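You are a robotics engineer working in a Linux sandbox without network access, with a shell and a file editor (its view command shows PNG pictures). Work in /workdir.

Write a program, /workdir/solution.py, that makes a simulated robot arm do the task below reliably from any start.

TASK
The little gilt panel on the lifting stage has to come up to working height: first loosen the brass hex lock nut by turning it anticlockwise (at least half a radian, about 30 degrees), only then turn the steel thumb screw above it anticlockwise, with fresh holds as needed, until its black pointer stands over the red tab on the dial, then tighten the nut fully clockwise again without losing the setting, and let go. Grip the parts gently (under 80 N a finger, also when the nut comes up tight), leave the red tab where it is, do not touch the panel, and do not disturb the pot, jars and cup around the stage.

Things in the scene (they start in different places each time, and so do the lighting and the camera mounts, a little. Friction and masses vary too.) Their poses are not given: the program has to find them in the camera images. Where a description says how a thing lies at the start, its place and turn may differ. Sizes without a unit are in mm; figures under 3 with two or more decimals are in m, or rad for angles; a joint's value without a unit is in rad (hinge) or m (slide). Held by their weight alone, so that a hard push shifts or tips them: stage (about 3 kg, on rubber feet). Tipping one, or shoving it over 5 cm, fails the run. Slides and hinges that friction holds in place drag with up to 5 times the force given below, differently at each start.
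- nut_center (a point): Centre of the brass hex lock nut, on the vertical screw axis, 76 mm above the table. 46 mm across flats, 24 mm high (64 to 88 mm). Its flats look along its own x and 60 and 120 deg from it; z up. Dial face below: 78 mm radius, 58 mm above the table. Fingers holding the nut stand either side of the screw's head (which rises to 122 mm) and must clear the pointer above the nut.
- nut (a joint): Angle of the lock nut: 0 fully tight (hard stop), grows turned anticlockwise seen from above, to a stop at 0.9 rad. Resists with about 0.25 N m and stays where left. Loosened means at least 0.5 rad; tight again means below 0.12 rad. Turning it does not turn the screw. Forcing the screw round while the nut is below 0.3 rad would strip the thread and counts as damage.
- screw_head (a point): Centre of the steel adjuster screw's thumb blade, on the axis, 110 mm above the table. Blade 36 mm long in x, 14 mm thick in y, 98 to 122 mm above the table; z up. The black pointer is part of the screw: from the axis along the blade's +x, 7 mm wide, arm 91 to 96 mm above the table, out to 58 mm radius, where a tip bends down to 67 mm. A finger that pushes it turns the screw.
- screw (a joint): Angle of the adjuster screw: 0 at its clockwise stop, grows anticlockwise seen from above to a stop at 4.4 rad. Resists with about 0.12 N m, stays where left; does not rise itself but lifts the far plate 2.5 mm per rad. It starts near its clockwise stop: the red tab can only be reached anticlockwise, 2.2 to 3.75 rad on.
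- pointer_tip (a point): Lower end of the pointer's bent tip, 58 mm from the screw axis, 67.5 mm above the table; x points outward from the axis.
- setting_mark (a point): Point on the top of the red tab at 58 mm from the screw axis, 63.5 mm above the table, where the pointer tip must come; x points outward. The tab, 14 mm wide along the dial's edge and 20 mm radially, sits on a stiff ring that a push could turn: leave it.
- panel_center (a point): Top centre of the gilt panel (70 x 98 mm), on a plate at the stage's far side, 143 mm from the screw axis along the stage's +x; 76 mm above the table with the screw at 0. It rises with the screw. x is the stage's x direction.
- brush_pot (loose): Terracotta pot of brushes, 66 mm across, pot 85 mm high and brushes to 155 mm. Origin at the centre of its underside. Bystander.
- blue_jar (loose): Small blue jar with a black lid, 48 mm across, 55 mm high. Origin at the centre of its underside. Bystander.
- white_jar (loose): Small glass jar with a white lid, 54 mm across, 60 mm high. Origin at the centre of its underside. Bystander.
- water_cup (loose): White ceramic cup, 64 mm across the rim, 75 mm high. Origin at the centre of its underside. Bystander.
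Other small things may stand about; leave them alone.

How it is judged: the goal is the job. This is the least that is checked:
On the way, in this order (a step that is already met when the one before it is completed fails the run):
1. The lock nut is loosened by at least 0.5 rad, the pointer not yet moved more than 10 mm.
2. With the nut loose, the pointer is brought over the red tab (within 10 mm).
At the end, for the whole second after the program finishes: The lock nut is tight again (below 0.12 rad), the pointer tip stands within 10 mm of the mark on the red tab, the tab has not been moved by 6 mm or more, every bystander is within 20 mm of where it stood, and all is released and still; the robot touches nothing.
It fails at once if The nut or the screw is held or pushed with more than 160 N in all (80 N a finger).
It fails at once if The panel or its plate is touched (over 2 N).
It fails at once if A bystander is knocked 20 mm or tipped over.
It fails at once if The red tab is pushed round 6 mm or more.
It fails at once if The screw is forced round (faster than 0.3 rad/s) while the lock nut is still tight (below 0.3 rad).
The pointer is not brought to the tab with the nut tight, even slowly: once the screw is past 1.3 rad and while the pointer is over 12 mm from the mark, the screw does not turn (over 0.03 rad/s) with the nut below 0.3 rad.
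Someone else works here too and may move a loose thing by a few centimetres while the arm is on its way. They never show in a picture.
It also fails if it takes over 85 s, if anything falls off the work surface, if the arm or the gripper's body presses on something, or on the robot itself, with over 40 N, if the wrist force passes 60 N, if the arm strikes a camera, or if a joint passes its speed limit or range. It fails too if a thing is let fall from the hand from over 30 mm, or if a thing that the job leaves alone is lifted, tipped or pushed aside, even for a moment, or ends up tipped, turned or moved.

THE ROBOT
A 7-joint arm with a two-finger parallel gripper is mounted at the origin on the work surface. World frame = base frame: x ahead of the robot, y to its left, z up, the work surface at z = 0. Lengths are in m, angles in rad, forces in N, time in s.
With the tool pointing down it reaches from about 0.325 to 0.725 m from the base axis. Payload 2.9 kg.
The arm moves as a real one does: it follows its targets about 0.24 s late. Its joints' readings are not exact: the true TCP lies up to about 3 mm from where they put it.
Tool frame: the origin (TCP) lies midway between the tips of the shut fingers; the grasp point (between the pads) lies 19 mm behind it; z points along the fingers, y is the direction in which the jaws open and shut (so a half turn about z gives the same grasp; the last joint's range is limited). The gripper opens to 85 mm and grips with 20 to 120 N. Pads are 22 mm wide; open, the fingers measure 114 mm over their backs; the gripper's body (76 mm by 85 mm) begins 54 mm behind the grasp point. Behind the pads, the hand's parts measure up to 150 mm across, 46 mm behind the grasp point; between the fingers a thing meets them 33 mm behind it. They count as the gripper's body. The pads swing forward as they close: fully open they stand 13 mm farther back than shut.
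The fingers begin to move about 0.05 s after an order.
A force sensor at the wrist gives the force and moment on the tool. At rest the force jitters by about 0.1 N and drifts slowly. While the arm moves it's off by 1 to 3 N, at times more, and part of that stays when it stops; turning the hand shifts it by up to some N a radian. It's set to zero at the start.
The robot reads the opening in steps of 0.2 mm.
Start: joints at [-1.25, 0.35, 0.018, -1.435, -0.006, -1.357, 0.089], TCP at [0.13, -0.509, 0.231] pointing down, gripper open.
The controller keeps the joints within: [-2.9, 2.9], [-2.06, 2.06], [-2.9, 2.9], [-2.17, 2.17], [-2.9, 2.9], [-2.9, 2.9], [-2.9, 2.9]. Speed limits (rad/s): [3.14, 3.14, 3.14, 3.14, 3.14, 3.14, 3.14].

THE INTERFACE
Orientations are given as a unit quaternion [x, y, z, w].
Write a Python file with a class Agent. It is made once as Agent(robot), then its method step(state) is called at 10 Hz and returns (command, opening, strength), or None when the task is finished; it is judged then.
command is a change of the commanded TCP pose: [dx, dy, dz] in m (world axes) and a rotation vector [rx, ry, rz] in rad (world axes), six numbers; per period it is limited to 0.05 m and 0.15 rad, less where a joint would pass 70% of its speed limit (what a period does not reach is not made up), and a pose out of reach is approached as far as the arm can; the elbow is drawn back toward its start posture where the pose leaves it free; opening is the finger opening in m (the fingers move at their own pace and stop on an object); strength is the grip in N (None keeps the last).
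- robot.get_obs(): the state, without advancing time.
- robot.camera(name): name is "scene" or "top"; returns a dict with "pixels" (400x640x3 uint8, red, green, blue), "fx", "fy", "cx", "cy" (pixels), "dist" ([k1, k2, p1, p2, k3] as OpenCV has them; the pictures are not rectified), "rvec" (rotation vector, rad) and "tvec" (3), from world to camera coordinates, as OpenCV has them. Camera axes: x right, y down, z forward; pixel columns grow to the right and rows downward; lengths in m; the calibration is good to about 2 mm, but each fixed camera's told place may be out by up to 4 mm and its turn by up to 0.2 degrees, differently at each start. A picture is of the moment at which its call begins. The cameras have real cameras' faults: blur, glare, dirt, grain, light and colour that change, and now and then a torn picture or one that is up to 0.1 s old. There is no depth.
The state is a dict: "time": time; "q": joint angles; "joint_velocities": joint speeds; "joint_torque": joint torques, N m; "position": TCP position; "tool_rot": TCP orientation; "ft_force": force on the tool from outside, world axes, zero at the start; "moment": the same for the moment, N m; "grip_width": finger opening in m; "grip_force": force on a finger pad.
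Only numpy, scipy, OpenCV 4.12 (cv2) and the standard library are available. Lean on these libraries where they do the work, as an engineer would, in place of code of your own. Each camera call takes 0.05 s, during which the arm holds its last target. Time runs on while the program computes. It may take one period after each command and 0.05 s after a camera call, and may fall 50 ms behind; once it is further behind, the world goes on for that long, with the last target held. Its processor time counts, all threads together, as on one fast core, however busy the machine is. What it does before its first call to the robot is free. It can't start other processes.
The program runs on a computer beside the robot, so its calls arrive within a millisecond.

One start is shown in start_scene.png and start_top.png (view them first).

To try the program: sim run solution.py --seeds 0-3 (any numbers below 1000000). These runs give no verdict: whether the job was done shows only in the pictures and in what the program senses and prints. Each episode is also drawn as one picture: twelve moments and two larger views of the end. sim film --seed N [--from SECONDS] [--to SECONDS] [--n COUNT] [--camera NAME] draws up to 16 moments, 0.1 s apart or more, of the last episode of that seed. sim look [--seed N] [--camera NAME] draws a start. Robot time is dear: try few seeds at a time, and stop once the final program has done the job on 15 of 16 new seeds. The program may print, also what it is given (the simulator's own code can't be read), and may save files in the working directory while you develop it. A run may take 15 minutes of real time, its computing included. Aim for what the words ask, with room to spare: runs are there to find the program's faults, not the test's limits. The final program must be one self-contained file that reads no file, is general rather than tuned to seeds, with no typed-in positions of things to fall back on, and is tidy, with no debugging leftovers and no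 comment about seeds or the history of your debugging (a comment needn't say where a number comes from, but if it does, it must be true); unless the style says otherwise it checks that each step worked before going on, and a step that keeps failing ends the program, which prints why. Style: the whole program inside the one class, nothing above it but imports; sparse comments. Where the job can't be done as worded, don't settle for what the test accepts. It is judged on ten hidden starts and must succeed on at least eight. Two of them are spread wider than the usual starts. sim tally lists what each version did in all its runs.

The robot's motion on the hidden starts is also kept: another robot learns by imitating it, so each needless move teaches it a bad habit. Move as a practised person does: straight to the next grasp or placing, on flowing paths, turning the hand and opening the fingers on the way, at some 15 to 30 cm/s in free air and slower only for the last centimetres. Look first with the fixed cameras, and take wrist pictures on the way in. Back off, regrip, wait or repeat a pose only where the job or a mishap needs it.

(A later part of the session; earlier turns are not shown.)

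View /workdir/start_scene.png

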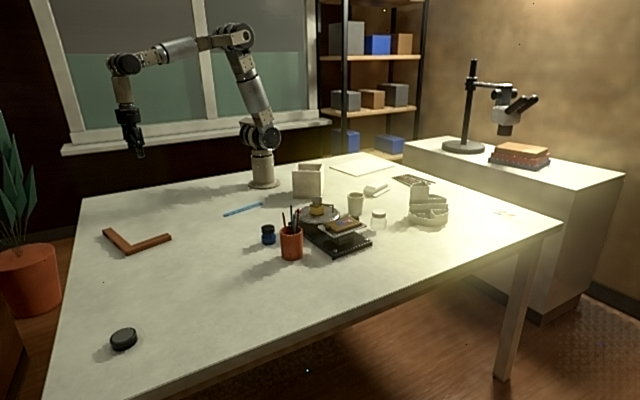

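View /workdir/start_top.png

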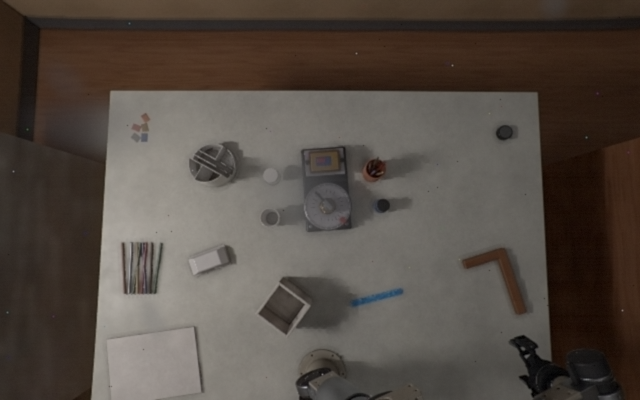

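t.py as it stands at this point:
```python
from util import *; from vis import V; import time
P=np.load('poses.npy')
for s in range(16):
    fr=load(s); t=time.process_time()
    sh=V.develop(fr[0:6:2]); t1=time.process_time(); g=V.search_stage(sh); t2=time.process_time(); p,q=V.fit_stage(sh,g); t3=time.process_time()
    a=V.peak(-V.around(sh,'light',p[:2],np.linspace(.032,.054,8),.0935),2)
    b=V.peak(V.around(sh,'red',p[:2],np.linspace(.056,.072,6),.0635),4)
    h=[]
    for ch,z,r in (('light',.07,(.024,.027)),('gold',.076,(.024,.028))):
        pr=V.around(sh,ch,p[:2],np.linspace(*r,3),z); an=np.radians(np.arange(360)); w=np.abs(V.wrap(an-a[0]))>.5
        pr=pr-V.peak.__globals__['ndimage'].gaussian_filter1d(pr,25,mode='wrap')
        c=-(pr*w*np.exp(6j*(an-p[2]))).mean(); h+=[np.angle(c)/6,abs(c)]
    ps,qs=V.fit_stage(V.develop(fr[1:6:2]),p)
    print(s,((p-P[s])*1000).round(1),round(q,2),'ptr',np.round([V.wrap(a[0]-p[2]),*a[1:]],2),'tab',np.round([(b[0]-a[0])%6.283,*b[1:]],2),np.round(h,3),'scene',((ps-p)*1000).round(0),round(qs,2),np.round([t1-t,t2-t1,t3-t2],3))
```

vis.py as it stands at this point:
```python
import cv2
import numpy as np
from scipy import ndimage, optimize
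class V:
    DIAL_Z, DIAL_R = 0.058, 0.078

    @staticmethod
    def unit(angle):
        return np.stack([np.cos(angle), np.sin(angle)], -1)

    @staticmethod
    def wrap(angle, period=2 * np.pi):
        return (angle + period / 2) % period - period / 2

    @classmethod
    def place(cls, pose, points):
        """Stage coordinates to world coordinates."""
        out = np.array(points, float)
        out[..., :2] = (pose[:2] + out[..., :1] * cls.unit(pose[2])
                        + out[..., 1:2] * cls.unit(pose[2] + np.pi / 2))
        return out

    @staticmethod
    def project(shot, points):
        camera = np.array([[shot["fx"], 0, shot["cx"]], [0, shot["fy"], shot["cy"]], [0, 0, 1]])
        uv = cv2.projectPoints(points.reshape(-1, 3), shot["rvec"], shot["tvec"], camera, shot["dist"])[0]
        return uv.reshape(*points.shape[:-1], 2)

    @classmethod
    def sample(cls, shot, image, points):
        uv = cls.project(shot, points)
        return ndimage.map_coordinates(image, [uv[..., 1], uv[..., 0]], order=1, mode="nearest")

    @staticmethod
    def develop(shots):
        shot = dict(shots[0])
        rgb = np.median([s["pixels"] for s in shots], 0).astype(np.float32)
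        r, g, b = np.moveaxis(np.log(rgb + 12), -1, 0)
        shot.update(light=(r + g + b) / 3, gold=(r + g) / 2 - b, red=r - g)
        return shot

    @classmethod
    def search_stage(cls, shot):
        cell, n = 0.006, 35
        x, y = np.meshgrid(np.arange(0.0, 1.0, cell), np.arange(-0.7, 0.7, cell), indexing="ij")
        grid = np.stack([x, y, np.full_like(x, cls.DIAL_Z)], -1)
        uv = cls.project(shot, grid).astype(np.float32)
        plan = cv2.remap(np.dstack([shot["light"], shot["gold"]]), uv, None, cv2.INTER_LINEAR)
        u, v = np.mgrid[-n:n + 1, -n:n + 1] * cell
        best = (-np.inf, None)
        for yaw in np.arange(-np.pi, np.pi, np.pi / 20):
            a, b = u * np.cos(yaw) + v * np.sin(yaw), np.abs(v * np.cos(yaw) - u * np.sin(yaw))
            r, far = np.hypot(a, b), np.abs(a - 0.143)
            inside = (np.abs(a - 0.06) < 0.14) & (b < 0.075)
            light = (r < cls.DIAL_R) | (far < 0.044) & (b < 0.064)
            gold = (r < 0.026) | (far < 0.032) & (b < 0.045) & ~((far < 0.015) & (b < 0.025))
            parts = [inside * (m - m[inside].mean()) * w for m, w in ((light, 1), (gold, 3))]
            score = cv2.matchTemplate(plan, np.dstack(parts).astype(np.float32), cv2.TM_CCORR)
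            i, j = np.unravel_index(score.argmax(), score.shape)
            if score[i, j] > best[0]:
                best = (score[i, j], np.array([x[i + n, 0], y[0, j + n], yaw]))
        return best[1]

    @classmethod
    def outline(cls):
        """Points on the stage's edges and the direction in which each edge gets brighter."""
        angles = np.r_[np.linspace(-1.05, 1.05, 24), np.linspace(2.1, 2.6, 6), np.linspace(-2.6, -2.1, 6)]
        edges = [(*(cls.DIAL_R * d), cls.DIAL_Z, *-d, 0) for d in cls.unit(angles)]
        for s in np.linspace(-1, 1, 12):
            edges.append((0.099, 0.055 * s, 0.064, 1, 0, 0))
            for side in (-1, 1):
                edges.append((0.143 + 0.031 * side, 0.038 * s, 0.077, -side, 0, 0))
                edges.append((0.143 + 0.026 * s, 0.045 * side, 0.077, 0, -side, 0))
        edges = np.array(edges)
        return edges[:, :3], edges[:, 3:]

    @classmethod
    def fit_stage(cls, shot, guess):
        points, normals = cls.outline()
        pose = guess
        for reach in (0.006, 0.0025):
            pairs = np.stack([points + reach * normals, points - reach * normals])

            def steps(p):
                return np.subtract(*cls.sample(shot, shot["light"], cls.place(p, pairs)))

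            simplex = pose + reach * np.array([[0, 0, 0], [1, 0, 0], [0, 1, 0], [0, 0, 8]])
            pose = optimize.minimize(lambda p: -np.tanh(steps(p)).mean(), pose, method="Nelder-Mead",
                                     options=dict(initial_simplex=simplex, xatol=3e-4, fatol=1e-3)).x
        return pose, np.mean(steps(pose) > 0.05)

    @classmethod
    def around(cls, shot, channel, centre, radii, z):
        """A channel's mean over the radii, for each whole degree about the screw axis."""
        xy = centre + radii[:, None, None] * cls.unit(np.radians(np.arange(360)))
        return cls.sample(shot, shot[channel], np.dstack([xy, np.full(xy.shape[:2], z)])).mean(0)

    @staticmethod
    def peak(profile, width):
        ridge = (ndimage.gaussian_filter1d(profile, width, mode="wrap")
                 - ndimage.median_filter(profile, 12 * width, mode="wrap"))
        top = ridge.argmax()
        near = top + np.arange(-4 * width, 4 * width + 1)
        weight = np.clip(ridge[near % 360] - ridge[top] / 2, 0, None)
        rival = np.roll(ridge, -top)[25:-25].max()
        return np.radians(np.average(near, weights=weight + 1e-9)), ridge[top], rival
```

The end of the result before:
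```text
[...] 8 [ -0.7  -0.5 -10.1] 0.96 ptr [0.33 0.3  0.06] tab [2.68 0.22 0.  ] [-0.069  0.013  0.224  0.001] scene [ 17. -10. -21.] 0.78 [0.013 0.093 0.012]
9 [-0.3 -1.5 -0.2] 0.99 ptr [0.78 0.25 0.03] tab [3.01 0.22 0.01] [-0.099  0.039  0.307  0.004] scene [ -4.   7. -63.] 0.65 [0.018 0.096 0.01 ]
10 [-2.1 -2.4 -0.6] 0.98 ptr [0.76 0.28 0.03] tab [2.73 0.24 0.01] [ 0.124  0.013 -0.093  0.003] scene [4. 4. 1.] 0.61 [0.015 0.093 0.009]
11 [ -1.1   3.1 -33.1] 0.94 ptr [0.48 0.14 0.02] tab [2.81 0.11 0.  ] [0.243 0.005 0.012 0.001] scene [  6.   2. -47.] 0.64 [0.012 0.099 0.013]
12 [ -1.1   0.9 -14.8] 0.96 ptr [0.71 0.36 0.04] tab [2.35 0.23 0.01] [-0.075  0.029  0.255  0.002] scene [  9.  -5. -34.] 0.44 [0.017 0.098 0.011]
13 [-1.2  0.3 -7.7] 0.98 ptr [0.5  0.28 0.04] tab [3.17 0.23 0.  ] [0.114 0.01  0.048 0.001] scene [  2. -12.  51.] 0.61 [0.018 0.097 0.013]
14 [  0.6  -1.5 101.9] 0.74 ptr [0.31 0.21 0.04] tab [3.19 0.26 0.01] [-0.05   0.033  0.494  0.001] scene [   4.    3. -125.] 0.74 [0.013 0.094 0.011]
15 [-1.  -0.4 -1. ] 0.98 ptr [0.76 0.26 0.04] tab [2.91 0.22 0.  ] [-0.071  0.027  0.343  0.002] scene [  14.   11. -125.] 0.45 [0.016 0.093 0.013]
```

```bash
cd /workdir; python3 - <<'E'
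s=open('vis.py').read()
a=s.index('        points, normals = cls.outline()'); b=s.index('    @classmethod\n    def around')
s=s[:a]+'''        points, normals = cls.outline()
        pairs = np.stack([points + 0.003 * normals, points - 0.003 * normals])

        def steps(pose):
            return np.subtract(*cls.sample(shot, shot["light"], cls.place(pose, pairs)))

        def cost(pose):
            return -np.tanh(2 * steps(pose)).mean()

        offsets = np.mgrid[-2:3, -2:3, -3:4].reshape(3, -1).T * [0.004, 0.004, 0.04]
        pose = min(guess + offsets, key=cost)
        simplex = pose + np.vstack([np.zeros(3), np.diag([0.002, 0.002, 0.02])])
        pose = optimize.minimize(cost, pose, method="Nelder-Mead",
                                 options=dict(initial_simplex=simplex, xatol=3e-4, fatol=1e-3)).x
        return pose, np.mean(steps(pose) > 0.03)

'''+s[b:]
open('vis.py','w').write(s)
E
cat >> t.py <<'E'
    S=globals().setdefault('S',[])
    im=np.median([f['pixels'] for f in fr[0::2]],0).astype(np.float32)
    u,v=V.project(sh,V.place(p,np.array([[.05,0,.06]])))[0].astype(int)
    o=cv2.resize(im[v-50:v+50,u-50:u+50],(400,400),interpolation=cv2.INTER_CUBIC); o=np.clip(o/np.percentile(o,99)*255,0,255).astype(np.uint8)
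    pts=np.vstack([V.place(p,V.outline()[0]),[[*p[:2],.122],[*(p[:2]+.058*V.unit(a[0])),.0935],[*(p[:2]+.058*V.unit(b[0])),.0635]]])
    for q in V.project(sh,pts): cv2.circle(o,tuple(((q-[u-50,v-50]+.5)*4).astype(int)),1,(0,255,0),-1)
    S.append(o)
cv2.imwrite('o.png',np.vstack([np.hstack(S[i:i+4]) for i in range(0,16,4)])[...,::-1])
E
python3 t.py
```

View /workdir/o.png

```text
0 [ -1.1   0.4 -10.7] 0.99 ptr [0.57 0.35 0.05] tab [2.98 0.17 0.  ] [-0.033  0.039  0.442  0.002] scene [-10.   9. -44.] 0.76 [0.018 0.098 0.019]
1 [ 5.1 -4.4  7.3] 0.98 ptr [0.79 0.27 0.04] tab [3.07 0.22 0.  ] [ 0.053  0.025 -0.056  0.001] scene [   5.    0. -144.] 0.61 [0.015 0.1   0.02 ]
2 [-1.9 -0.3 -9.6] 1.0 ptr [0.65 0.31 0.05] tab [2.64 0.24 0.01] [ 0.007  0.039 -0.497  0.007] scene [  1.   7. -40.] 0.85 [0.016 0.099 0.02 ]
3 [-1.1 -2.8 -9.4] 0.92 ptr [0.32 0.29 0.04] tab [3.5  0.22 0.  ] [ 0.156  0.011 -0.415  0.002] scene [  7.   8. -45.] 0.65 [0.018 0.096 0.019]
4 [-0.7 -1.  -6. ] 0.97 ptr [0.24 0.28 0.05] tab [3.19 0.21 0.  ] [-0.039  0.023  0.471  0.003] scene [  1.   8. -31.] 0.57 [0.014 0.097 0.019]
5 [-1.2 -0.1 -1.3] 0.95 ptr [0.2  0.27 0.04] tab [3.39 0.23 0.  ] [-0.079  0.034 -0.032  0.002] scene [-0. -3.  3.] 0.69 [0.017 0.102 0.019]
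6 [ -1.5  -1.6 -18.1] 0.94 ptr [0.47 0.31 0.04] tab [3.23 0.24 0.01] [-0.004  0.022  0.517  0.002] scene [-2.  2.  0.] 0.71 [0.016 0.103 0.018]
7 [ -0.9   1.  -19.3] 0.96 ptr [0.2  0.29 0.05] tab [2.81 0.24 0.  ] [ 0.062  0.018 -0.297  0.002] scene [ 1. -7. 46.] 0.6 [0.017 0.098 0.019]
8 [-0.3 -0.9 -6.3] 0.96 ptr [0.34 0.31 0.06] tab [2.65 0.22 0.  ] [-0.126  0.013  0.165  0.001] scene [ 11.  -1. -31.] 0.85 [0.013 0.099 0.02 ]
9 [-0.3 -1.6  1.1] 0.99 ptr [0.78 0.26 0.03] tab [3.01 0.23 0.01] [-0.102  0.039  0.304  0.004] scene [ -4.   6. -70.] 0.73 [0.019 0.101 0.019]
10 [-1.9 -2.3 -1.7] 0.99 ptr [0.76 0.28 0.03] tab [2.73 0.24 0.01] [ 0.136  0.013 -0.093  0.003] scene [2. 4. 5.] 0.64 [0.017 0.098 0.019]
11 [ -0.3   3.6 -39.1] 0.96 ptr [0.47 0.15 0.02] tab [2.84 0.11 0.  ] [0.156 0.006 0.029 0.001] scene [  5.   2. -34.] 0.67 [0.012 0.098 0.02 ]
12 [-1.3  0.  -8.8] 0.93 ptr [0.72 0.36 0.04] tab [2.32 0.22 0.01] [-0.093  0.031  0.275  0.003] scene [ 10.  -4. -40.] 0.59 [0.017 0.099 0.021]
13 [-1.   0.  -4.8] 0.98 ptr [0.5  0.28 0.04] tab [3.16 0.24 0.  ] [0.086 0.009 0.063 0.001] scene [  2. -12.  53.] 0.66 [0.017 0.098 0.02 ]
14 [ 1.3 -2.7  0. ] 1.0 ptr [0.43 0.22 0.04] tab [3.15 0.27 0.  ] [0.014 0.031 0.483 0.001] scene [  2.   6. -27.] 0.8 [0.012 0.096 0.019]
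15 [-0.6 -0.2 -3.4] 0.99 ptr [0.77 0.26 0.03] tab [2.92 0.22 0.  ] [-0.068  0.029  0.361  0.002] scene [ -1. -10.  54.] 0.61 [0.017 0.102 0.019]
```

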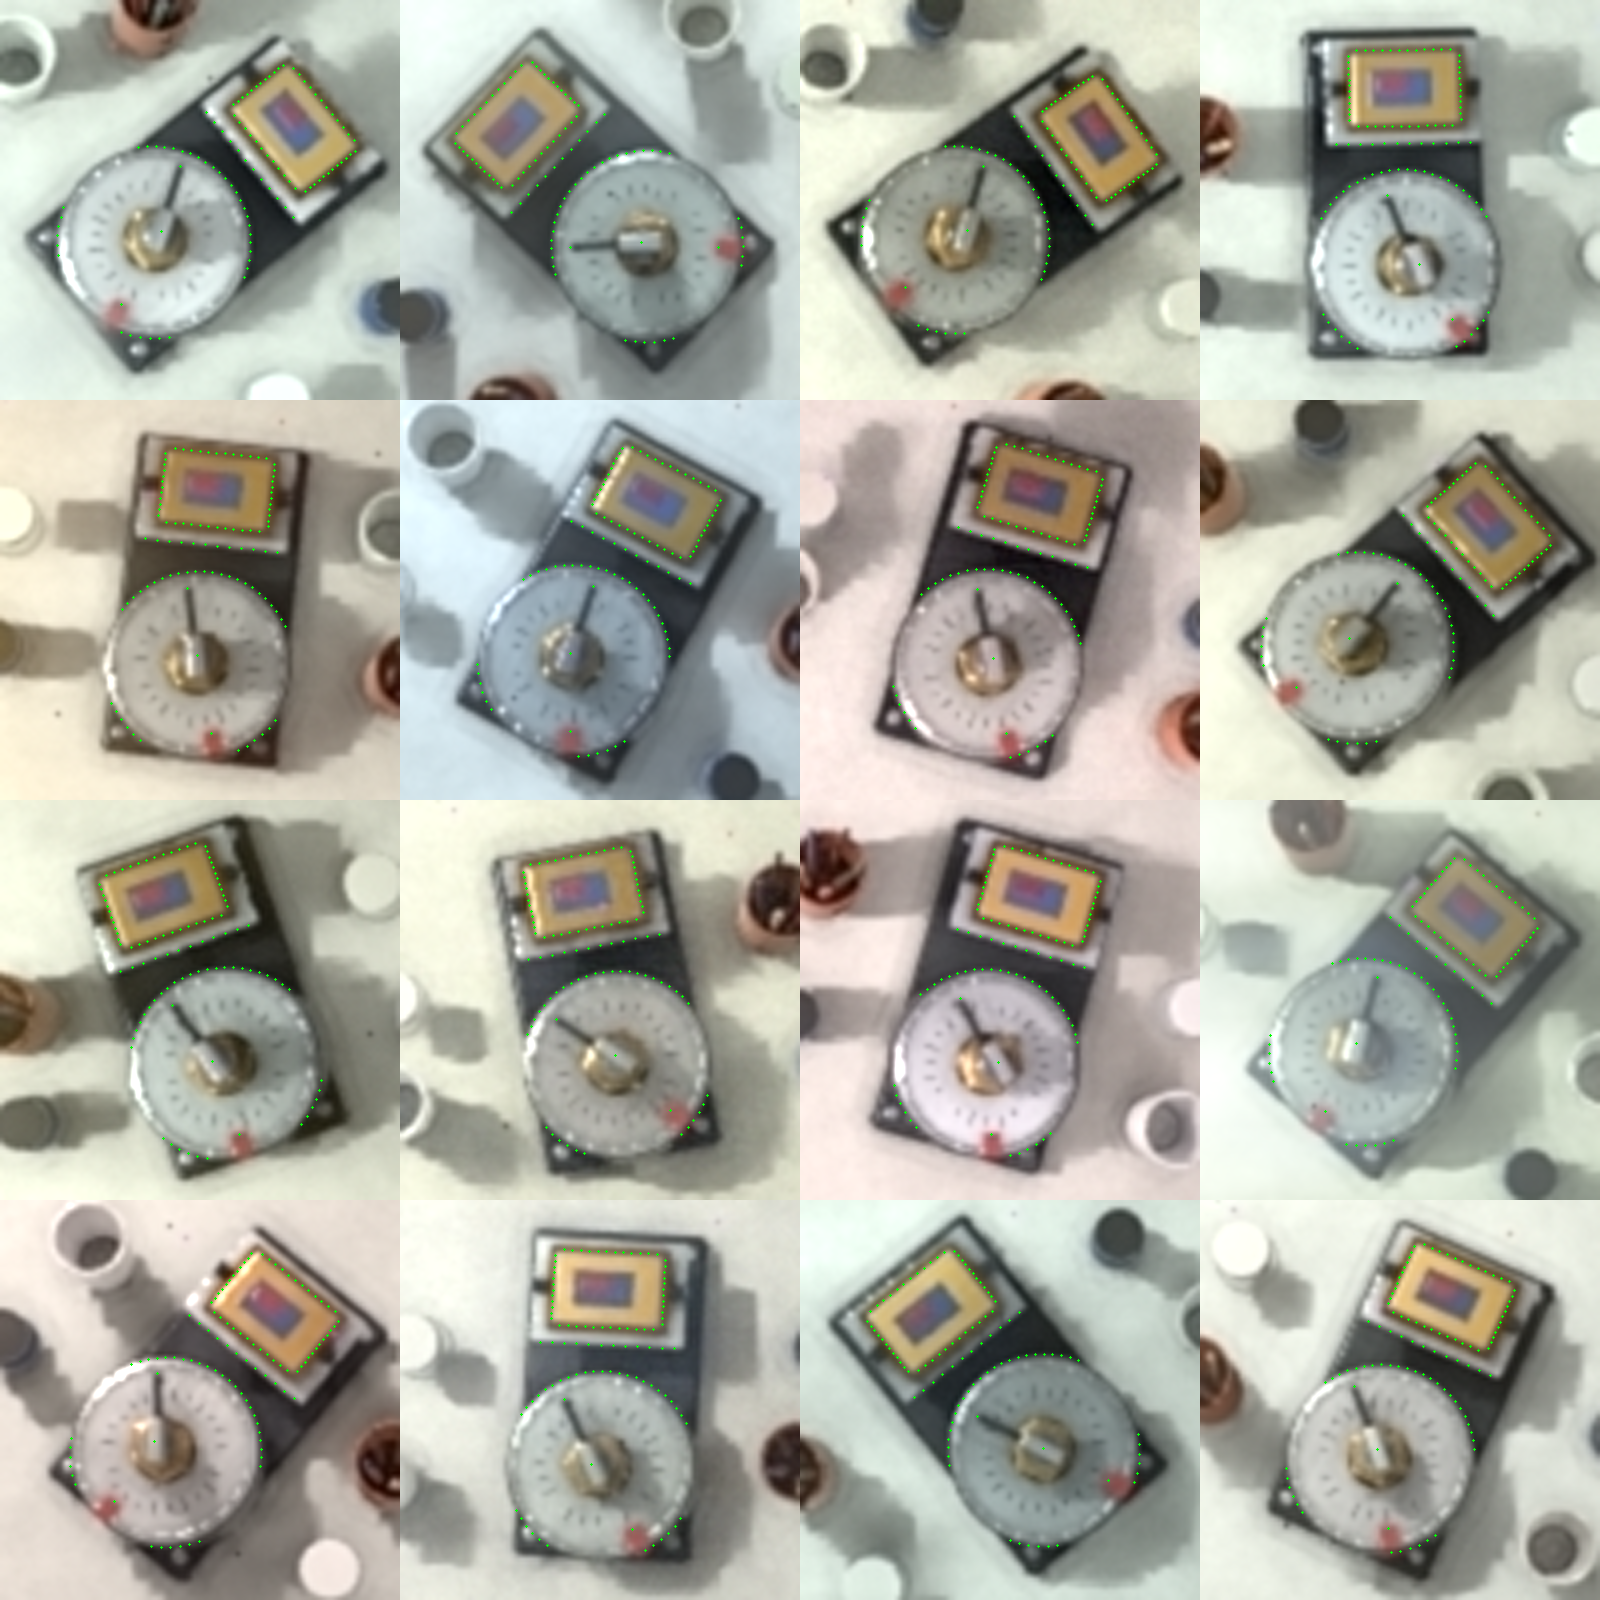

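```bash
cd /workdir; cat > exp.py <<'E'
import sys; sys.path.insert(0,'/workdir')
import numpy as np, pickle
from scipy.spatial.transform import Rotation as R
from vis import V
class Agent(V):
    def __init__(s,robot):
        s.robot=robot; s.job=s.run(); s.tag=''; s.log=[]
    def step(s,st):
        s.st=st
        try: next(s.job)
        except StopIteration:
            return None
        rot=R.from_euler('xz',[np.pi,s.goal[3]])
        cmd=np.r_[s.goal[:3]-s.sent[0],(rot*s.sent[1].inv()).as_rotvec()]
        s.sent=(s.goal[:3].copy(),rot)
        m=R.from_quat(st['tool_rot']).as_matrix(); yaw=np.arctan2(m[1,0],m[0,0])
        np.set_printoptions(suppress=True,linewidth=200)
        print('%5.2f %-6s'%(st['time'],s.tag),(s.goal[:3]*1e3).round(1),((st['position']-s.goal[:3])*1e3).round(1),'yaw %.3f %.3f'%(s.goal[3],s.wrap(yaw-s.goal[3])),'F',st['ft_force'].round(1),'M',st['moment'].round(2),'w %.1f %.1f g %.0f q7 %.2f'%(s.open*1e3,st['grip_width']*1e3,st['grip_force'],st['q'][6]))
        return cmd,s.open,s.grip
    def move(s,to,T):
        a=s.goal.copy(); n=int(T*10)
        for k in range(1,n+1):
            s.goal=a+(np.array(to)-a)*(1-np.cos(np.pi*k/n))/2; yield
    def wait(s,n):
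        for _ in range(n): yield
    def comply(s):
        f=(s.st['ft_force']-s.f0)[:2]
        s.goal[:2]+=np.clip(f*2e-5,-.001,.001)
    def run(s):
        sh=s.develop([s.robot.camera('top') for _ in range(3)])
        p,q=s.fit_stage(sh,s.search_stage(sh))
        ptr=s.wrap(s.peak(-s.around(sh,'light',p[:2],np.linspace(.032,.054,8),.0935),2)[0])
        tab=s.peak(s.around(sh,'red',p[:2],np.linspace(.056,.072,6),.0635),4)[0]
        print(p,ptr,tab)
        st=s.st; r=R.from_quat(st['tool_rot']); m=r.as_matrix()
        s.sent=(st['position'].copy(),r); s.goal=np.r_[st['position'],np.arctan2(m[1,0],m[0,0])]
        s.open=.07; s.grip=40
        y=ptr-np.pi; y0=y+s.wrap(p[2]+np.pi/2+.33-y,np.pi/3)-.33
        s.tag='go'
        yield from s.move([*p[:2],.2,y0],3.5)
        yield from s.move([*p[:2],.072,y0],1.5)
        yield from s.wait(6)
        s.f0=s.st['ft_force'].copy(); s.tag='close'
        for k in range(18):
            s.open-=.0016; s.comply(); yield
        s.open=0
        for k in range(8): s.comply(); yield
        s.tag='turn'
        for k in range(17): s.goal[3]+=.04; s.comply(); yield
        for k in range(6): s.comply(); yield
        s.tag='back'
        for k in range(14): s.goal[3]-=.04; s.comply(); yield
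        for k in range(20):
            s.goal[3]-=.01; s.comply(); yield
            if abs(s.st['moment'][2])>1.7: break
        yield from s.wait(4)
        s.tag='open'; s.open=.066
        yield from s.wait(7)
E
sim run exp.py --seeds 1
```

```text
seed 1: ran (16.57 s, 0.12 s of it while the program computed)
  peaks (forces smoothed over 0.04 s; joint_speed as a share of its limit): {'wrist_N': 22.34, 'joint_speed': 0.33}
  printed:
    [0.47624442 0.09538152 0.80348626] 1.594651895747294 4.6649949343201955
     0.00 go     [ 131.2 -508.1  228.4] [-0.7 -1.2  0.1] yaw -1.322 0.001 F [0. 0. 0.] M [ 0. -0.  0.] w 70.0 85.4 g 0 q7 0.09
     0.38 go     [ 133.3 -504.4  228.2] [-2.8 -4.9  0.3] yaw -1.325 0.004 F [-0.1  0.  -0.1] M [ 0. -0. -0.] w 70.0 79.8 g 0 q7 0.09
     0.47 go     [ 136.8 -498.4  227.9] [ -6.3 -11.    0.6] yaw -1.330 0.009 F [-0.   0.1 -0. ] M [-0.    0.01 -0.  ] w 70.0 70.1 g 0 q7 0.09
     0.57 go     [ 141.6 -490.   227.5] [-10.4 -19.1   2.5] yaw -1.337 0.013 F [ 0.2 -0.   0.8] M [-0.02  0.01  0.  ] w 70.0 69.9 g 0 q7 0.10
     0.68 go     [ 147.7 -479.3  227. ] [-14.6 -25.8   3.5] yaw -1.346 0.019 F [-0.4 -0.  -0.4] M [-0.01  0.    0.  ] w 70.0 69.9 g 0 q7 0.10
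     0.78 go     [ 155.  -466.5  226.4] [-18.9 -32.6   4.2] yaw -1.356 0.025 F [-0.1  0.2 -0.9] M [-0.    0.01  0.  ] w 70.0 69.9 g 0 q7 0.12
     0.88 go     [ 163.6 -451.5  225.7] [-23.  -39.4   4.8] yaw -1.368 0.032 F [-0.3 -0.2  0. ] M [-0.01  0.01 -0.  ] w 70.0 69.9 g 0 q7 0.14
     0.97 go     [ 173.2 -434.6  224.9] [-27.  -46.3   5.3] yaw -1.382 0.038 F [ 0.5 -0.4 -0.2] M [-0.01  0.   -0.  ] w 70.0 69.9 g 0 q7 0.16
     1.07 go     [ 183.9 -415.9  224. ] [-30.7 -53.    5.8] yaw -1.398 0.044 F [-0.9  0.2  0.3] M [-0.01  0.01  0.  ] w 70.0 69.9 g 0 q7 0.19
     1.18 go     [ 195.6 -395.5  223.1] [-34.2 -59.4   6.3] yaw -1.414 0.048 F [-1.1 -0.4 -1.1] M [-0. -0. -0.] w 70.0 69.9 g 0 q7 0.23
     1.27 go     [ 208.2 -373.5  222. ] [-37.9 -65.4   6.8] yaw -1.432 0.051 F [0.2 0.5 0.6] M [-0. -0. -0.] w 70.0 69.9 g 0 q7 0.28
     1.38 go     [ 221.5 -350.2  221. ] [-41.8 -71.1   7.2] yaw -1.451 0.052 F [0.2 0.4 0.6] M [-0.02  0.02  0.  ] w 70.0 69.9 g 0 q7 0.33
     1.48 go     [ 235.5 -325.8  219.8] [-44.1 -75.9   7.5] yaw -1.471 0.054 F [0.4 0.7 0.2] M [-0.01  0.01  0.  ] w 70.0 69.9 g 0 q7 0.40
     1.57 go     [ 250.  -300.4  218.6] [-46.  -80.1   7.8] yaw -1.492 0.056 F [-0.5  0.8 -1. ] M [0.   0.01 0.  ] w 70.0 69.9 g 0 q7 0.47
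     1.68 go     [ 264.9 -274.2  217.4] [-47.6 -83.6   8. ] yaw -1.513 0.059 F [-1.4  0.5  0.3] M [-0.  0. -0.] w 70.0 69.9 g 0 q7 0.54
     1.77 go     [ 280.2 -247.5  216.1] [-48.9 -86.6   8.2] yaw -1.535 0.062 F [-1.1  0.3 -0.1] M [ 0.    0.01 -0.01] w 70.0 69.9 g 0 q7 0.62
     1.88 go     [ 295.6 -220.5  214.9] [-50.  -89.    8.3] yaw -1.557 0.064 F [-0.1  0.7  1.6] M [ 0.  0. -0.] w 70.0 69.9 g 0 q7 0.71
     1.98 go     [ 311.2 -193.4  213.6] [-50.9 -91.    8.5] yaw -1.579 0.066 F [-0.3  0.5  0.4] M [ 0.01 -0.   -0.  ] w 70.0 69.9 g 0 q7 0.81
     2.08 go     [ 326.6 -166.4  212.3] [-51.4 -92.4   8.6] yaw -1.601 0.067 F [ 0.7  0.3 -0.1] M [ 0.01 -0.   -0.  ] w 70.0 69.9 g 0 q7 0.90
     2.17 go     [ 341.9 -139.7  211.1] [-51.5 -93.2   8.7] yaw -1.623 0.068 F [ 1.5  1.5 -0.3] M [ 0.02 -0.01 -0.  ] w 70.0 69.9 g 0 q7 1.01
     2.27 go     [ 356.8 -113.5  209.8] [-50.8 -92.7   8.7] yaw -1.644 0.067 F [1.2 0.4 0.9] M [ 0.01  0.   -0.  ] w 70.0 69.9 g 0 q7 1.11
     2.38 go     [371.3 -88.1 208.6] [-49.9 -91.5   8.6] yaw -1.665 0.066 F [-0.2  0.4  0.9] M [ 0.01  0.   -0.01] w 70.0 69.9 g 0 q7 1.22
     2.48 go     [385.3 -63.7 207.5] [-48.6 -89.5   8.8] yaw -1.685 0.065 F [-0.2 -0.2 -0.8] M [ 0.02 -0.   -0.  ] w 70.0 69.9 g 0 q7 1.32
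     2.58 go     [398.6 -40.4 206.4] [-47.8 -86.    9.1] yaw -1.704 0.063 F [ 0.2  1.  -0.1] M [ 0.01 -0.01 -0.  ] w 70.0 69.9 g 0 q7 1.42
     2.67 go     [411.2 -18.5 205.4] [-47.9 -80.    7.3] yaw -1.722 0.063 F [-0.  -0.2  1.2] M [ 0.02  0.02 -0.  ] w 70.0 69.9 g 0 q7 1.52
     2.77 go     [422.8   2.  204.4] [-45.5 -74.    7.1] yaw -1.738 0.063 F [-0.6  0.5  1.3] M [ 0.05 -0.01 -0.01] w 70.0 69.9 g 0 q7 1.62
     2.88 go     [433.6  20.7 203.5] [-43.2 -69.7   7. ] yaw -1.754 0.058 F [-0.5  0.9 -0.3] M [ 0.02 -0.   -0.  ] w 70.0 69.9 g 0 q7 1.71
     2.98 go     [443.2  37.6 202.7] [-40.5 -64.4   6.8] yaw -1.767 0.054 F [-1.4  0.  -0.3] M [ 0.02 -0.01 -0.  ] w 70.0 69.9 g 0 q7 1.79
     3.08 go     [451.8  52.6 202. ] [-37.2 -58.5   6.6] yaw -1.780 0.050 F [-0.4 -0.5 -0.6] M [ 0.02 -0.   -0.  ] w 70.0 69.9 g 0 q7 1.86
     3.17 go     [459.1  65.4 201.4] [-33.3 -51.9   6.4] yaw -1.790 0.045 F [-0.  -0.5 -0.2] M [ 0.02 -0.    0.  ] w 70.0 69.9 g 0 q7 1.93
     3.27 go     [465.2  76.1 200.9] [-29.  -44.8   6.1] yaw -1.799 0.039 F [ 0.5  0.4 -0.7] M [ 0.02 -0.   -0.01] w 70.0 69.9 g 0 q7 1.99
     3.38 go     [470.   84.5 200.5] [-25.1 -37.4   5.9] yaw -1.806 0.033 F [-0.5 -0.3 -0.5] M [ 0.02 -0.   -0.  ] w 70.0 69.9 g 0 q7 2.05
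     3.48 go     [473.5  90.5 200.2] [-21.  -29.4   5.5] yaw -1.811 0.028 F [ 0.   0.1 -0. ] M [ 0.01 -0.01 -0.  ] w 70.0 69.9 g 0 q7 2.09
     3.58 go     [475.5  94.2 200.1] [-16.8 -20.4   5.2] yaw -1.814 0.024 F [-0.6  0.2 -0.7] M [ 0.03 -0.   -0.01] w 70.0 69.9 g 0 q7 2.12
     3.67 go     [476.2  95.4 200. ] [-12.1 -12.5   4.9] yaw -1.815 0.018 F [-0.6  0.3 -0.6] M [ 0.03 -0.   -0.01] w 70.0 69.9 g 0 q7 2.15
     3.77 go     [476.2  95.4 198.6] [-7.5 -6.5  5.6] yaw -1.815 0.012 F [-0.1  0.5 -0.1] M [ 0.02 -0.01 -0.01] w 70.0 69.9 g 0 q7 2.17
     3.88 go     [476.2  95.4 194.5] [-4.4 -2.9  9.1] yaw -1.815 0.006 F [-0.5  0.2 -0.4] M [ 0.02 -0.   -0.  ] w 70.0 69.9 g 0 q7 2.18
     3.98 go     [476.2  95.4 187.8] [-2.5 -1.4 14.9] yaw -1.815 0.003 F [-0.6  0.2 -0.2] M [ 0.02 -0.01 -0.  ] w 70.0 69.9 g 0 q7 2.18
     4.08 go     [476.2  95.4 178.8] [-2.4 -1.9 21.9] yaw -1.815 -0.000 F [-0.8  0.2  0.2] M [ 0.01  0.03 -0.  ] w 70.0 69.9 g 0 q7 2.18
     4.17 go     [476.2  95.4 168. ] [-0.4 -3.2 29.8] yaw -1.815 -0.005 F [-0.3 -0.8  0.2] M [-0.05  0.   -0.  ] w 70.0 69.9 g 0 q7 2.18
     4.28 go     [476.2  95.4 155.8] [ 2.4 -3.5 37.6] yaw -1.815 -0.008 F [0.5 0.1 0.6] M [ 0.01 -0.03 -0.01] w 70.0 69.9 g 0 q7 2.18
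     4.38 go     [476.2  95.4 142.7] [ 2.  -3.8 41.9] yaw -1.815 -0.008 F [ 0.  -0.3  1. ] M [ 0.    0.   -0.01] w 70.0 69.9 g 0 q7 2.18
     4.47 go     [476.2  95.4 129.3] [ 1.2 -2.9 44.6] yaw -1.815 -0.007 F [-0.3 -0.1  0.4] M [-0.  0. -0.] w 70.0 69.9 g 0 q7 2.18
     4.58 go     [476.2  95.4 116.2] [ 0.6 -1.4 45.9] yaw -1.815 -0.004 F [ 0.3 -0.2  0.9] M [ 0.01  0.   -0.  ] w 70.0 69.9 g 0 q7 2.18
     4.67 go     [476.2  95.4 104. ] [ 0.1 -0.3 45.5] yaw -1.815 -0.002 F [-0.  -0.9 -0.3] M [ 0.01  0.   -0.  ] w 70.0 69.9 g 0 q7 2.18
     4.78 go     [476.2  95.4  93.2] [-0.1  0.3 43.5] yaw -1.815 -0.002 F [-0.2 -0.5  0.2] M [ 0.01  0.   -0.  ] w 70.0 69.9 g 0 q7 2.18
     4.88 go     [476.2  95.4  84.2] [-0.3  0.7 39.7] yaw -1.815 -0.001 F [ 0.  -0.1  0.3] M [ 0.   -0.   -0.01] w 70.0 69.9 g 0 q7 2.18
     4.97 go     [476.2  95.4  77.5] [-0.5  1.  34.3] yaw -1.815 -0.002 F [-0.6 -0.5  0.5] M [ 0.    0.01 -0.  ] w 70.0 69.9 g 0 q7 2.18
     5.08 go     [476.2  95.4  73.4] [-0.8  1.2 27.5] yaw -1.815 -0.002 F [-1.   0.2 -0.2] M [ 0.01  0.01 -0.01] w 70.0 69.9 g 0 q7 2.18
     5.17 go     [476.2  95.4  72. ] [-0.8  1.4 19.8] yaw -1.815 -0.001 F [-0.5 -0.6  0.1] M [ 0.   -0.   -0.01] w 70.0 69.9 g 0 q7 2.18
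     5.28 go     [476.2  95.4  72. ] [-0.9  2.5 12.7] yaw -1.815 0.002 F [-0.2 -0.5 -0.5] M [-0.    0.01 -0.01] w 70.0 69.9 g 0 q7 2.18
     5.38 go     [476.2  95.4  72. ] [-1.   3.8  8. ] yaw -1.815 0.007 F [-0.7 -0.  -0.7] M [ 0.02  0.02 -0.  ] w 70.0 69.9 g 0 q7 2.18
     5.47 go     [476.2  95.4  72. ] [-0.9  3.8  5.5] yaw -1.815 0.010 F [-0.5 -0.1 -0. ] M [ 0.01  0.   -0.01] w 70.0 69.9 g 0 q7 2.18
     5.58 go     [476.2  95.4  72. ] [-1.1  3.6  4.1] yaw -1.815 0.010 F [-0.1  0.   0. ] M [ 0.01  0.01 -0.01] w 70.0 69.9 g 0 q7 2.18
     5.67 go     [476.2  95.4  72. ] [-1.6  2.8  3.2] yaw -1.815 0.007 F [-0.3  0.1 -0. ] M [ 0.01  0.   -0.01] w 70.0 69.9 g 0 q7 2.17
     5.78 go     [476.2  95.4  72. ] [-2.1  1.5  2.4] yaw -1.815 0.004 F [-0.5  0.   0. ] M [ 0.   -0.   -0.01] w 70.0 69.9 g 0 q7 2.17
     5.88 close  [476.2  95.4  72. ] [-2.8  0.6  1.8] yaw -1.815 0.003 F [-0.5 -0.2  0. ] M [ 0.01 -0.   -0.  ] w 68.4 69.9 g 0 q7 2.17
     5.97 close  [476.2  95.4  72. ] [-3.2  0.1  1.5] yaw -1.815 0.001 F [-1.  -0.2 -0.2] M [-0.    0.03 -0.01] w 66.8 68.4 g 0 q7 2.16
     6.08 close  [476.2  95.4  72. ] [-2.3  0.1  2. ] yaw -1.815 0.001 F [-0.3 -0.3  0.3] M [ 0.  0. -0.] w 65.2 66.8 g 0 q7 2.16
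     6.17 close  [476.2  95.4  72. ] [-1.7  0.2  2.3] yaw -1.815 0.000 F [-0.6 -0.1  0. ] M [ 0.01 -0.   -0.01] w 63.6 65.3 g 0 q7 2.16
     6.28 close  [476.2  95.4  72. ] [-1.3  0.3  2.5] yaw -1.815 0.000 F [-0.6 -0.   0.1] M [ 0.01  0.   -0.  ] w 62.0 63.6 g 0 q7 2.16
     6.38 close  [476.2  95.4  72. ] [-1.1  0.4  2.7] yaw -1.815 0.000 F [-0.7  0.  -0. ] M [ 0.    0.   -0.01] w 60.4 62.1 g 0 q7 2.15
     6.47 close  [476.2  95.4  72. ] [-1.   0.5  2.7] yaw -1.815 0.000 F [-0.5 -0.  -0. ] M [ 0.    0.   -0.01] w 58.8 60.4 g 0 q7 2.15
     6.58 close  [476.2  95.4  72. ] [-0.9  0.5  2.8] yaw -1.815 0.000 F [-0.7  0.   0.1] M [ 0.01  0.01 -0.01] w 57.2 58.8 g 0 q7 2.15
     6.67 close  [476.2  95.4  72. ] [-0.8  0.6  2.8] yaw -1.815 0.000 F [-0.5 -0.1 -0. ] M [ 0.01  0.   -0.01] w 55.6 57.3 g 0 q7 2.15
     6.78 close  [476.2  95.4  72. ] [-0.8  0.6  2.8] yaw -1.815 0.000 F [-0.5 -0.   0. ] M [ 0.01  0.   -0.  ] w 54.0 55.6 g 0 q7 2.15
     6.88 close  [476.2  95.4  72. ] [-0.5  0.6  2.9] yaw -1.815 0.001 F [-0.5 -0.1  0.2] M [-0.01 -0.01 -0.  ] w 52.4 54.1 g 0 q7 2.14
     6.97 close  [476.2  95.4  72. ] [0.1 0.3 3.2] yaw -1.815 0.007 F [0.6 0.2 0. ] M [-0.02 -0.24  0.  ] w 50.8 52.5 g 1 q7 2.13
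     7.08 close  [476.3  95.4  72. ] [ 0.6 -0.2  3.3] yaw -1.815 0.008 F [3.  0.6 0.1] M [ 0.17 -0.64  0.06] w 49.2 51.0 g 2 q7 2.13
     7.17 close  [476.4  95.4  72. ] [ 1.2 -0.3  3.6] yaw -1.815 0.005 F [ 5.2  0.4 -0.5] M [ 0.12 -1.07  0.09] w 47.6 49.3 g 3 q7 2.13
     7.28 close  [476.6  95.5  72. ] [ 1.9 -0.5  3.8] yaw -1.815 0.003 F [ 6.4  0.4 -0.6] M [ 0.15 -1.27  0.1 ] w 46.0 47.8 g 3 q7 2.13
     7.38 close  [476.7  95.5  72. ] [ 2.5 -0.7  4.1] yaw -1.815 0.003 F [ 7.2  0.9 -0.4] M [ 0.23 -1.43  0.13] w 44.4 46.1 g 4 q7 2.13
     7.47 close  [476.8  95.5  72. ] [ 2.5 -0.7  4.3] yaw -1.815 0.004 F [5.2 0.6 2.4] M [ 0.13 -1.02  0.17] w 42.8 45.0 g 32 q7 2.13
     7.58 close  [476.9  95.5  72. ] [ 2.4 -0.7  4.3] yaw -1.815 0.004 F [3.9 0.5 4.1] M [ 0.11 -0.75  0.17] w 41.2 44.8 g 42 q7 2.12
     7.67 close  [477.   95.5  72. ] [ 2.3 -0.7  4.3] yaw -1.815 0.003 F [3.8 0.3 5.9] M [ 0.11 -0.71  0.22] w 0.0 44.8 g 42 q7 2.12
     7.78 close  [477.1  95.5  72. ] [ 2.3 -0.7  4.3] yaw -1.815 0.003 F [3.1 0.1 6.9] M [ 0.06 -0.56  0.19] w 0.0 44.8 g 42 q7 2.12
     7.88 close  [477.1  95.5  72. ] [ 2.2 -0.7  4.3] yaw -1.815 0.003 F [2.9 0.1 7. ] M [ 0.05 -0.52  0.18] w 0.0 44.8 g 42 q7 2.12
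     7.97 close  [477.2  95.5  72. ] [ 2.1 -0.7  4.3] yaw -1.815 0.003 F [ 2.8 -0.   7.2] M [ 0.03 -0.5   0.18] w 0.0 44.8 g 42 q7 2.12
     8.07 close  [477.3  95.5  72. ] [ 2.1 -0.7  4.3] yaw -1.815 0.003 F [ 2.5 -0.   7.4] M [ 0.03 -0.47  0.19] w 0.0 44.8 g 42 q7 2.12
     8.18 close  [477.3  95.5  72. ] [ 2.  -0.8  4.3] yaw -1.815 0.003 F [2.3 0.  7.6] M [ 0.02 -0.44  0.19] w 0.0 44.8 g 42 q7 2.12
     8.28 close  [477.4  95.5  72. ] [ 2.  -0.8  4.3] yaw -1.815 0.003 F [ 2.1 -0.   7.6] M [ 0.02 -0.42  0.18] w 0.0 44.8 g 42 q7 2.12
     8.38 close  [477.4  95.5  72. ] [ 2.  -0.8  4.3] yaw -1.815 0.003 F [ 2.  -0.   7.8] M [ 0.02 -0.41  0.18] w 0.0 44.8 g 42 q7 2.12
     8.47 turn   [477.5  95.6  72. ] [ 1.9 -0.8  4.3] yaw -1.775 -0.037 F [ 2.  -0.1  7.9] M [ 0.02 -0.38  0.18] w 0.0 44.8 g 42 q7 2.11
     8.57 turn   [477.5  95.6  72. ] [ 1.9 -0.8  4.3] yaw -1.735 -0.076 F [ 1.9 -0.1  8. ] M [ 0.02 -0.37  0.11] w 0.0 44.8 g 42 q7 2.11
     8.68 turn   [477.6  95.6  72. ] [ 1.8 -0.8  4.2] yaw -1.695 -0.115 F [1.8 0.1 8.4] M [ 0.02 -0.4  -0.01] w 0.0 44.8 g 42 q7 2.11
     8.78 turn   [477.6  95.6  72. ] [ 1.8 -0.9  4.2] yaw -1.655 -0.144 F [ 1.4  2.9 10.1] M [ 0.57 -0.27 -0.54] w 0.0 44.8 g 42 q7 2.10
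     8.88 turn   [477.6  95.6  72. ] [ 1.7 -0.9  4.2] yaw -1.615 -0.153 F [-0.1  1.1 12.7] M [ 0.23 -0.09 -0.54] w 0.0 44.8 g 42 q7 2.07
     8.97 turn   [477.6  95.7  72. ] [ 1.6 -0.8  4.1] yaw -1.575 -0.159 F [-1.2  0.1 15.4] M [ 0.02  0.01 -0.54] w 0.0 44.8 g 43 q7 2.03
     9.07 turn   [477.6  95.7  72. ] [ 1.5 -0.8  4.1] yaw -1.535 -0.161 F [-1.2  0.  17. ] M [-0.01 -0.03 -0.54] w 0.0 44.8 g 43 q7 2.00
     9.18 turn   [477.6  95.7  72. ] [ 1.4 -0.8  4.1] yaw -1.495 -0.162 F [-2.3  0.1 19.5] M [-0.03  0.18 -0.55] w 0.0 44.8 g 43 q7 1.96
     9.28 turn   [477.5  95.7  72. ] [ 1.4 -0.8  4.1] yaw -1.455 -0.163 F [-4.8  0.3 22.2] M [-0.04  0.57 -0.56] w 0.0 44.8 g 43 q7 1.92
     9.38 turn   [477.3  95.7  72. ] [ 1.4 -0.8  4.1] yaw -1.415 -0.164 F [-6.8 -0.6 20.6] M [-0.06  0.86 -0.57] w 0.0 44.8 g 43 q7 1.88
     9.47 turn   [477.2  95.7  72. ] [ 1.4 -0.8  4.1] yaw -1.375 -0.164 F [-6.7 -0.2 21.2] M [-0.05  0.88 -0.56] w 0.0 44.8 g 43 q7 1.85
     9.57 turn   [477.1  95.7  72. ] [ 1.4 -0.8  4.1] yaw -1.335 -0.164 F [-6.3  0.5 21.7] M [-0.03  0.83 -0.57] w 0.0 44.8 g 43 q7 1.81
     9.68 turn   [477.   95.7  72. ] [ 1.3 -0.8  4.1] yaw -1.295 -0.164 F [-5.7 -0.1 20.8] M [-0.01  0.75 -0.55] w 0.0 44.8 g 43 q7 1.77
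     9.78 turn   [476.9  95.7  72. ] [ 1.3 -0.8  4.1] yaw -1.255 -0.164 F [-5.9 -0.2 21. ] M [ 0.01  0.68 -0.56] w 0.0 44.8 g 43 q7 1.73
     9.88 turn   [476.8  95.7  72. ] [ 1.2 -0.8  4.1] yaw -1.215 -0.164 F [-5.2 -0.1 20.5] M [ 0.03  0.6  -0.57] w 0.0 44.8 g 43 q7 1.69
     9.97 turn   [476.7  95.7  72. ] [ 1.1 -0.9  4.1] yaw -1.175 -0.164 F [-5.1  0.1 19.7] M [ 0.05  0.52 -0.55] w 0.0 44.8 g 43 q7 1.66
    10.07 turn   [476.6  95.7  72. ] [ 1.1 -0.9  4.1] yaw -1.135 -0.164 F [-4.2  0.  19.8] M [ 0.07  0.45 -0.55] w 0.0 44.8 g 43 q7 1.62
    10.18 turn   [476.6  95.7  72. ] [ 1.  -1.   4.1] yaw -1.135 -0.124 F [-4.2  0.3 19.9] M [ 0.09  0.39 -0.55] w 0.0 44.8 g 43 q7 1.58
    10.28 turn   [476.5  95.7  72. ] [ 0.9 -1.   4.1] yaw -1.135 -0.085 F [-3.9 -0.5 19.5] M [ 0.11  0.33 -0.54] w 0.0 44.8 g 43 q7 1.54
    10.38 turn   [476.4  95.7  72. ] [ 0.9 -1.   4.1] yaw -1.135 -0.058 F [-3.7  0.  19.1] M [ 0.12  0.3  -0.54] w 0.0 44.8 g 43 q7 1.51
    10.47 turn   [476.3  95.7  72. ] [ 0.9 -1.1  4.1] yaw -1.135 -0.042 F [-4.1  0.1 19.5] M [ 0.13  0.4  -0.54] w 0.0 44.8 g 43 q7 1.50
    10.57 turn   [476.3  95.7  72. ] [ 0.9 -1.1  4.1] yaw -1.135 -0.033 F [-3.6  0.9 18. ] M [ 0.27  0.25 -0.54] w 0.0 44.8 g 43 q7 1.49
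    10.68 turn   [476.2  95.7  72. ] [ 0.9 -1.1  4.1] yaw -1.135 -0.028 F [-3.4  0.7 16.6] M [ 0.24  0.22 -0.53] w 0.0 44.8 g 43 q7 1.48
    10.78 back   [476.2  95.8  72. ] [ 1.  -1.2  4.2] yaw -1.175 0.016 F [-2.3  0.4 14. ] M [ 0.18  0.03 -0.53] w 0.0 44.8 g 43 q7 1.48
    10.88 back   [476.2  95.8  72. ] [ 0.9 -1.2  4.2] yaw -1.215 0.056 F [-1.2  0.9 12.7] M [ 0.29 -0.12 -0.48] w 0.0 44.8 g 42 q7 1.48
    10.97 back   [476.2  95.8  72. ] [ 0.9 -1.2  4.2] yaw -1.255 0.092 F [-0.7  0.4 11. ] M [ 0.19 -0.12  0.01] w 0.0 44.8 g 42 q7 1.48
    11.07 back   [476.2  95.8  72. ] [ 0.9 -1.2  4.3] yaw -1.295 0.127 F [1.  0.3 7.8] M [ 0.15 -0.47  0.55] w 0.0 44.8 g 42 q7 1.48
    11.18 back   [476.3  95.8  72. ] [ 0.9 -1.1  4.3] yaw -1.335 0.144 F [ 2.4 -1.8  6.1] M [-0.21 -0.72  0.55] w 0.0 44.8 g 42 q7 1.51
    11.28 back   [476.3  95.8  72. ] [ 0.9 -1.1  4.3] yaw -1.375 0.148 F [2.8 0.2 6.2] M [ 0.15 -0.72  0.55] w 0.0 44.8 g 42 q7 1.54
    11.38 back   [476.4  95.8  72. ] [ 1.  -1.1  4.3] yaw -1.415 0.149 F [ 2.9 -0.3  6.5] M [ 0.04 -0.68  0.55] w 0.0 44.8 g 42 q7 1.58
    11.47 back   [476.5  95.8  72. ] [ 1.1 -1.   4.3] yaw -1.455 0.150 F [ 2.6 -0.8  6.2] M [ 0.02 -0.61  0.55] w 0.0 44.8 g 42 q7 1.61
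    11.57 back   [476.5  95.8  72. ] [ 1.2 -1.   4.3] yaw -1.495 0.151 F [ 1.9 -0.6  6.9] M [-0.   -0.51  0.55] w 0.0 44.8 g 42 q7 1.65
    11.68 back   [476.5  95.7  72. ] [ 1.3 -1.   4.3] yaw -1.535 0.151 F [ 1.5 -1.1  7. ] M [-0.03 -0.42  0.54] w 0.0 44.8 g 42 q7 1.68
    11.78 back   [476.6  95.7  72. ] [ 1.4 -0.9  4.3] yaw -1.575 0.151 F [ 1.4 -0.6  7.5] M [-0.04 -0.34  0.53] w 0.0 44.8 g 42 q7 1.72
    11.88 back   [476.6  95.7  72. ] [ 1.5 -0.9  4.2] yaw -1.615 0.151 F [ 0.8 -0.7  8.3] M [-0.06 -0.25  0.54] w 0.0 44.8 g 42 q7 1.75
    11.97 back   [476.6  95.7  72. ] [ 1.6 -0.9  4.2] yaw -1.655 0.151 F [ 1.7 -1.5  7.9] M [-0.06 -0.29  0.54] w 0.0 44.8 g 42 q7 1.79
    12.07 back   [476.7  95.7  72. ] [ 1.7 -0.8  4.2] yaw -1.695 0.151 F [ 2.2 -0.5  6.9] M [-0.06 -0.32  0.54] w 0.0 44.8 g 42 q7 1.83
    12.18 back   [476.7  95.7  72. ] [ 1.8 -0.8  4.3] yaw -1.705 0.121 F [ 1.8 -0.5  7.2] M [-0.06 -0.36  0.54] w 0.0 44.8 g 42 q7 1.86
    12.28 back   [476.8  95.7  72. ] [ 1.9 -0.8  4.3] yaw -1.715 0.092 F [ 2.3 -0.5  6.8] M [-0.06 -0.39  0.55] w 0.0 44.8 g 42 q7 1.90
    12.38 back   [476.9  95.7  72. ] [ 1.9 -0.8  4.3] yaw -1.725 0.072 F [ 2.3 -1.   6.7] M [-0.06 -0.4   0.54] w 0.0 44.8 g 42 q7 1.92
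    12.47 back   [476.9  95.7  72. ] [ 2.  -0.8  4.3] yaw -1.735 0.060 F [ 2.2 -0.7  6.9] M [-0.05 -0.41  0.54] w 0.0 44.8 g 42 q7 1.94
    12.57 back   [477.   95.6  72. ] [ 2.  -0.8  4.3] yaw -1.745 0.055 F [ 2.5 -0.6  7.1] M [-0.06 -0.4   0.54] w 0.0 44.8 g 42 q7 1.96
    12.68 back   [477.   95.6  72. ] [ 1.9 -0.8  4.3] yaw -1.755 0.052 F [ 2.4 -0.4  7.3] M [-0.05 -0.4   0.54] w 0.0 44.8 g 42 q7 1.97
    12.78 back   [477.1  95.6  72. ] [ 1.9 -0.8  4.3] yaw -1.765 0.051 F [ 2.2 -0.7  7.1] M [-0.05 -0.39  0.54] w 0.0 44.8 g 42 q7 1.98
    12.88 back   [477.1  95.6  72. ] [ 1.9 -0.8  4.3] yaw -1.775 0.050 F [ 2.5 -0.6  6.8] M [-0.04 -0.39  0.53] w 0.0 44.8 g 42 q7 1.99
    12.97 back   [477.2  95.6  72. ] [ 1.9 -0.8  4.3] yaw -1.785 0.050 F [ 2.5 -0.6  7. ] M [-0.04 -0.38  0.53] w 0.0 44.8 g 42 q7 2.00
    13.07 back   [477.3  95.6  72. ] [ 1.9 -0.8  4.3] yaw -1.795 0.050 F [ 2.3 -0.4  7. ] M [-0.04 -0.37  0.54] w 0.0 44.8 g 42 q7 2.01
    13.18 back   [477.3  95.6  72. ] [ 1.9 -0.8  4.3] yaw -1.805 0.050 F [ 2.2 -0.4  7.1] M [-0.04 -0.36  0.54] w 0.0 44.8 g 42 q7 2.02
    13.28 back   [477.4  95.6  72. ] [ 1.9 -0.8  4.3] yaw -1.815 0.050 F [ 2.3 -0.5  7. ] M [-0.04 -0.36  0.54] w 0.0 44.8 g 42 q7 2.03
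    13.38 back   [477.4  95.6  72. ] [ 1.8 -0.8  4.3] yaw -1.825 0.050 F [ 2.2 -0.4  7.1] M [-0.03 -0.34  0.54] w 0.0 44.8 g 42 q7 2.04
    13.47 back   [477.5  95.6  72. ] [ 1.8 -0.8  4.3] yaw -1.835 0.050 F [ 1.9 -0.8  7.2] M [-0.04 -0.34  0.54] w 0.0 44.8 g 42 q7 2.05
    13.57 back   [477.5  95.6  72. ] [ 1.8 -0.8  4.3] yaw -1.845 0.050 F [ 2.1 -0.7  7.2] M [-0.03 -0.33  0.53] w 0.0 44.8 g 42 q7 2.06
    13.68 back   [477.6  95.6  72. ] [ 1.8 -0.8  4.3] yaw -1.855 0.050 F [ 2.1 -0.8  7.1] M [-0.03 -0.33  0.54] w 0.0 44.8 g 42 q7 2.07
    13.78 back   [477.6  95.6  72. ] [ 1.8 -0.8  4.2] yaw -1.865 0.050 F [ 2.1 -0.7  7. ] M [-0.03 -0.32  0.53] w 0.0 44.8 g 42 q7 2.08
    13.88 back   [477.7  95.5  72. ] [ 1.8 -0.8  4.2] yaw -1.875 0.050 F [ 2.1 -0.7  7.1] M [-0.02 -0.32  0.54] w 0.0 44.8 g 42 q7 2.09
    13.97 back   [477.7  95.5  72. ] [ 1.8 -0.8  4.3] yaw -1.885 0.050 F [ 1.9 -0.5  7.2] M [-0.02 -0.3   0.59] w 0.0 44.8 g 42 q7 2.10
    14.07 back   [477.8  95.5  72. ] [ 1.7 -0.8  4.2] yaw -1.895 0.055 F [ 2.  -1.2  7.1] M [-0.14 -0.31  0.89] w 0.0 44.8 g 42 q7 2.10
    14.18 back   [477.8  95.5  72. ] [ 1.7 -0.8  4.3] yaw -1.895 0.049 F [ 2.1 -1.8  7.3] M [-0.25 -0.32  1.19] w 0.0 44.8 g 42 q7 2.11
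    14.28 back   [477.8  95.5  72. ] [ 1.7 -0.8  4.2] yaw -1.895 0.044 F [ 2.1 -2.4  7.2] M [-0.37 -0.33  1.48] w 0.0 44.8 g 42 q7 2.11
    14.38 back   [477.8  95.5  72. ] [ 1.7 -0.8  4.3] yaw -1.895 0.040 F [ 2.  -2.8  7.2] M [-0.43 -0.35  1.68] w 0.0 44.8 g 42 q7 2.12
    14.47 back   [477.8  95.5  72. ] [ 1.7 -0.7  4.2] yaw -1.895 0.038 F [ 2.  -2.9  6.8] M [-0.47 -0.34  1.8 ] w 0.0 44.8 g 42 q7 2.12
    14.57 open   [477.8  95.5  72. ] [ 1.7 -0.7  4.2] yaw -1.895 0.036 F [ 2.1 -3.1  6.9] M [-0.5  -0.36  1.86] w 66.0 44.8 g 43 q7 2.12
    14.68 open   [477.8  95.5  72. ] [0.4 1.  3.3] yaw -1.895 0.005 F [ 1.2 -0.6 -0.5] M [-0.13 -0.34  0.03] w 66.0 50.6 g 1 q7 2.15
    14.78 open   [477.8  95.5  72. ] [-0.7  1.1  3.1] yaw -1.895 0.002 F [ 0.1 -0.3 -0.4] M [-0.   -0.03  0.  ] w 66.0 64.9 g 0 q7 2.15
    14.88 open   [477.8  95.5  72. ] [-0.6  1.6  3. ] yaw -1.895 0.001 F [-0.4 -0.1 -0. ] M [ 0.    0.01 -0.01] w 66.0 66.0 g 0 q7 2.15
    14.97 open   [477.8  95.5  72. ] [-0.5  1.8  2.9] yaw -1.895 -0.000 F [-0.4 -0.1  0. ] M [ 0.    0.   -0.01] w 66.0 66.0 g 0 q7 2.15
    15.07 open   [477.8  95.5  72. ] [-0.4  1.8  2.8] yaw -1.895 -0.001 F [-0.4 -0.1  0. ] M [-0.    0.01 -0.  ] w 66.0 66.0 g 0 q7 2.15
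    15.18 open   [477.8  95.5  72. ] [-0.3  1.4  2.6] yaw -1.895 -0.001 F [-0.5 -0.3  0. ] M [-0. -0. -0.] w 66.0 66.0 g 0 q7 2.15
seed 1 drawn, picture: /workdir/pics/film_17_1.png
1 run
```

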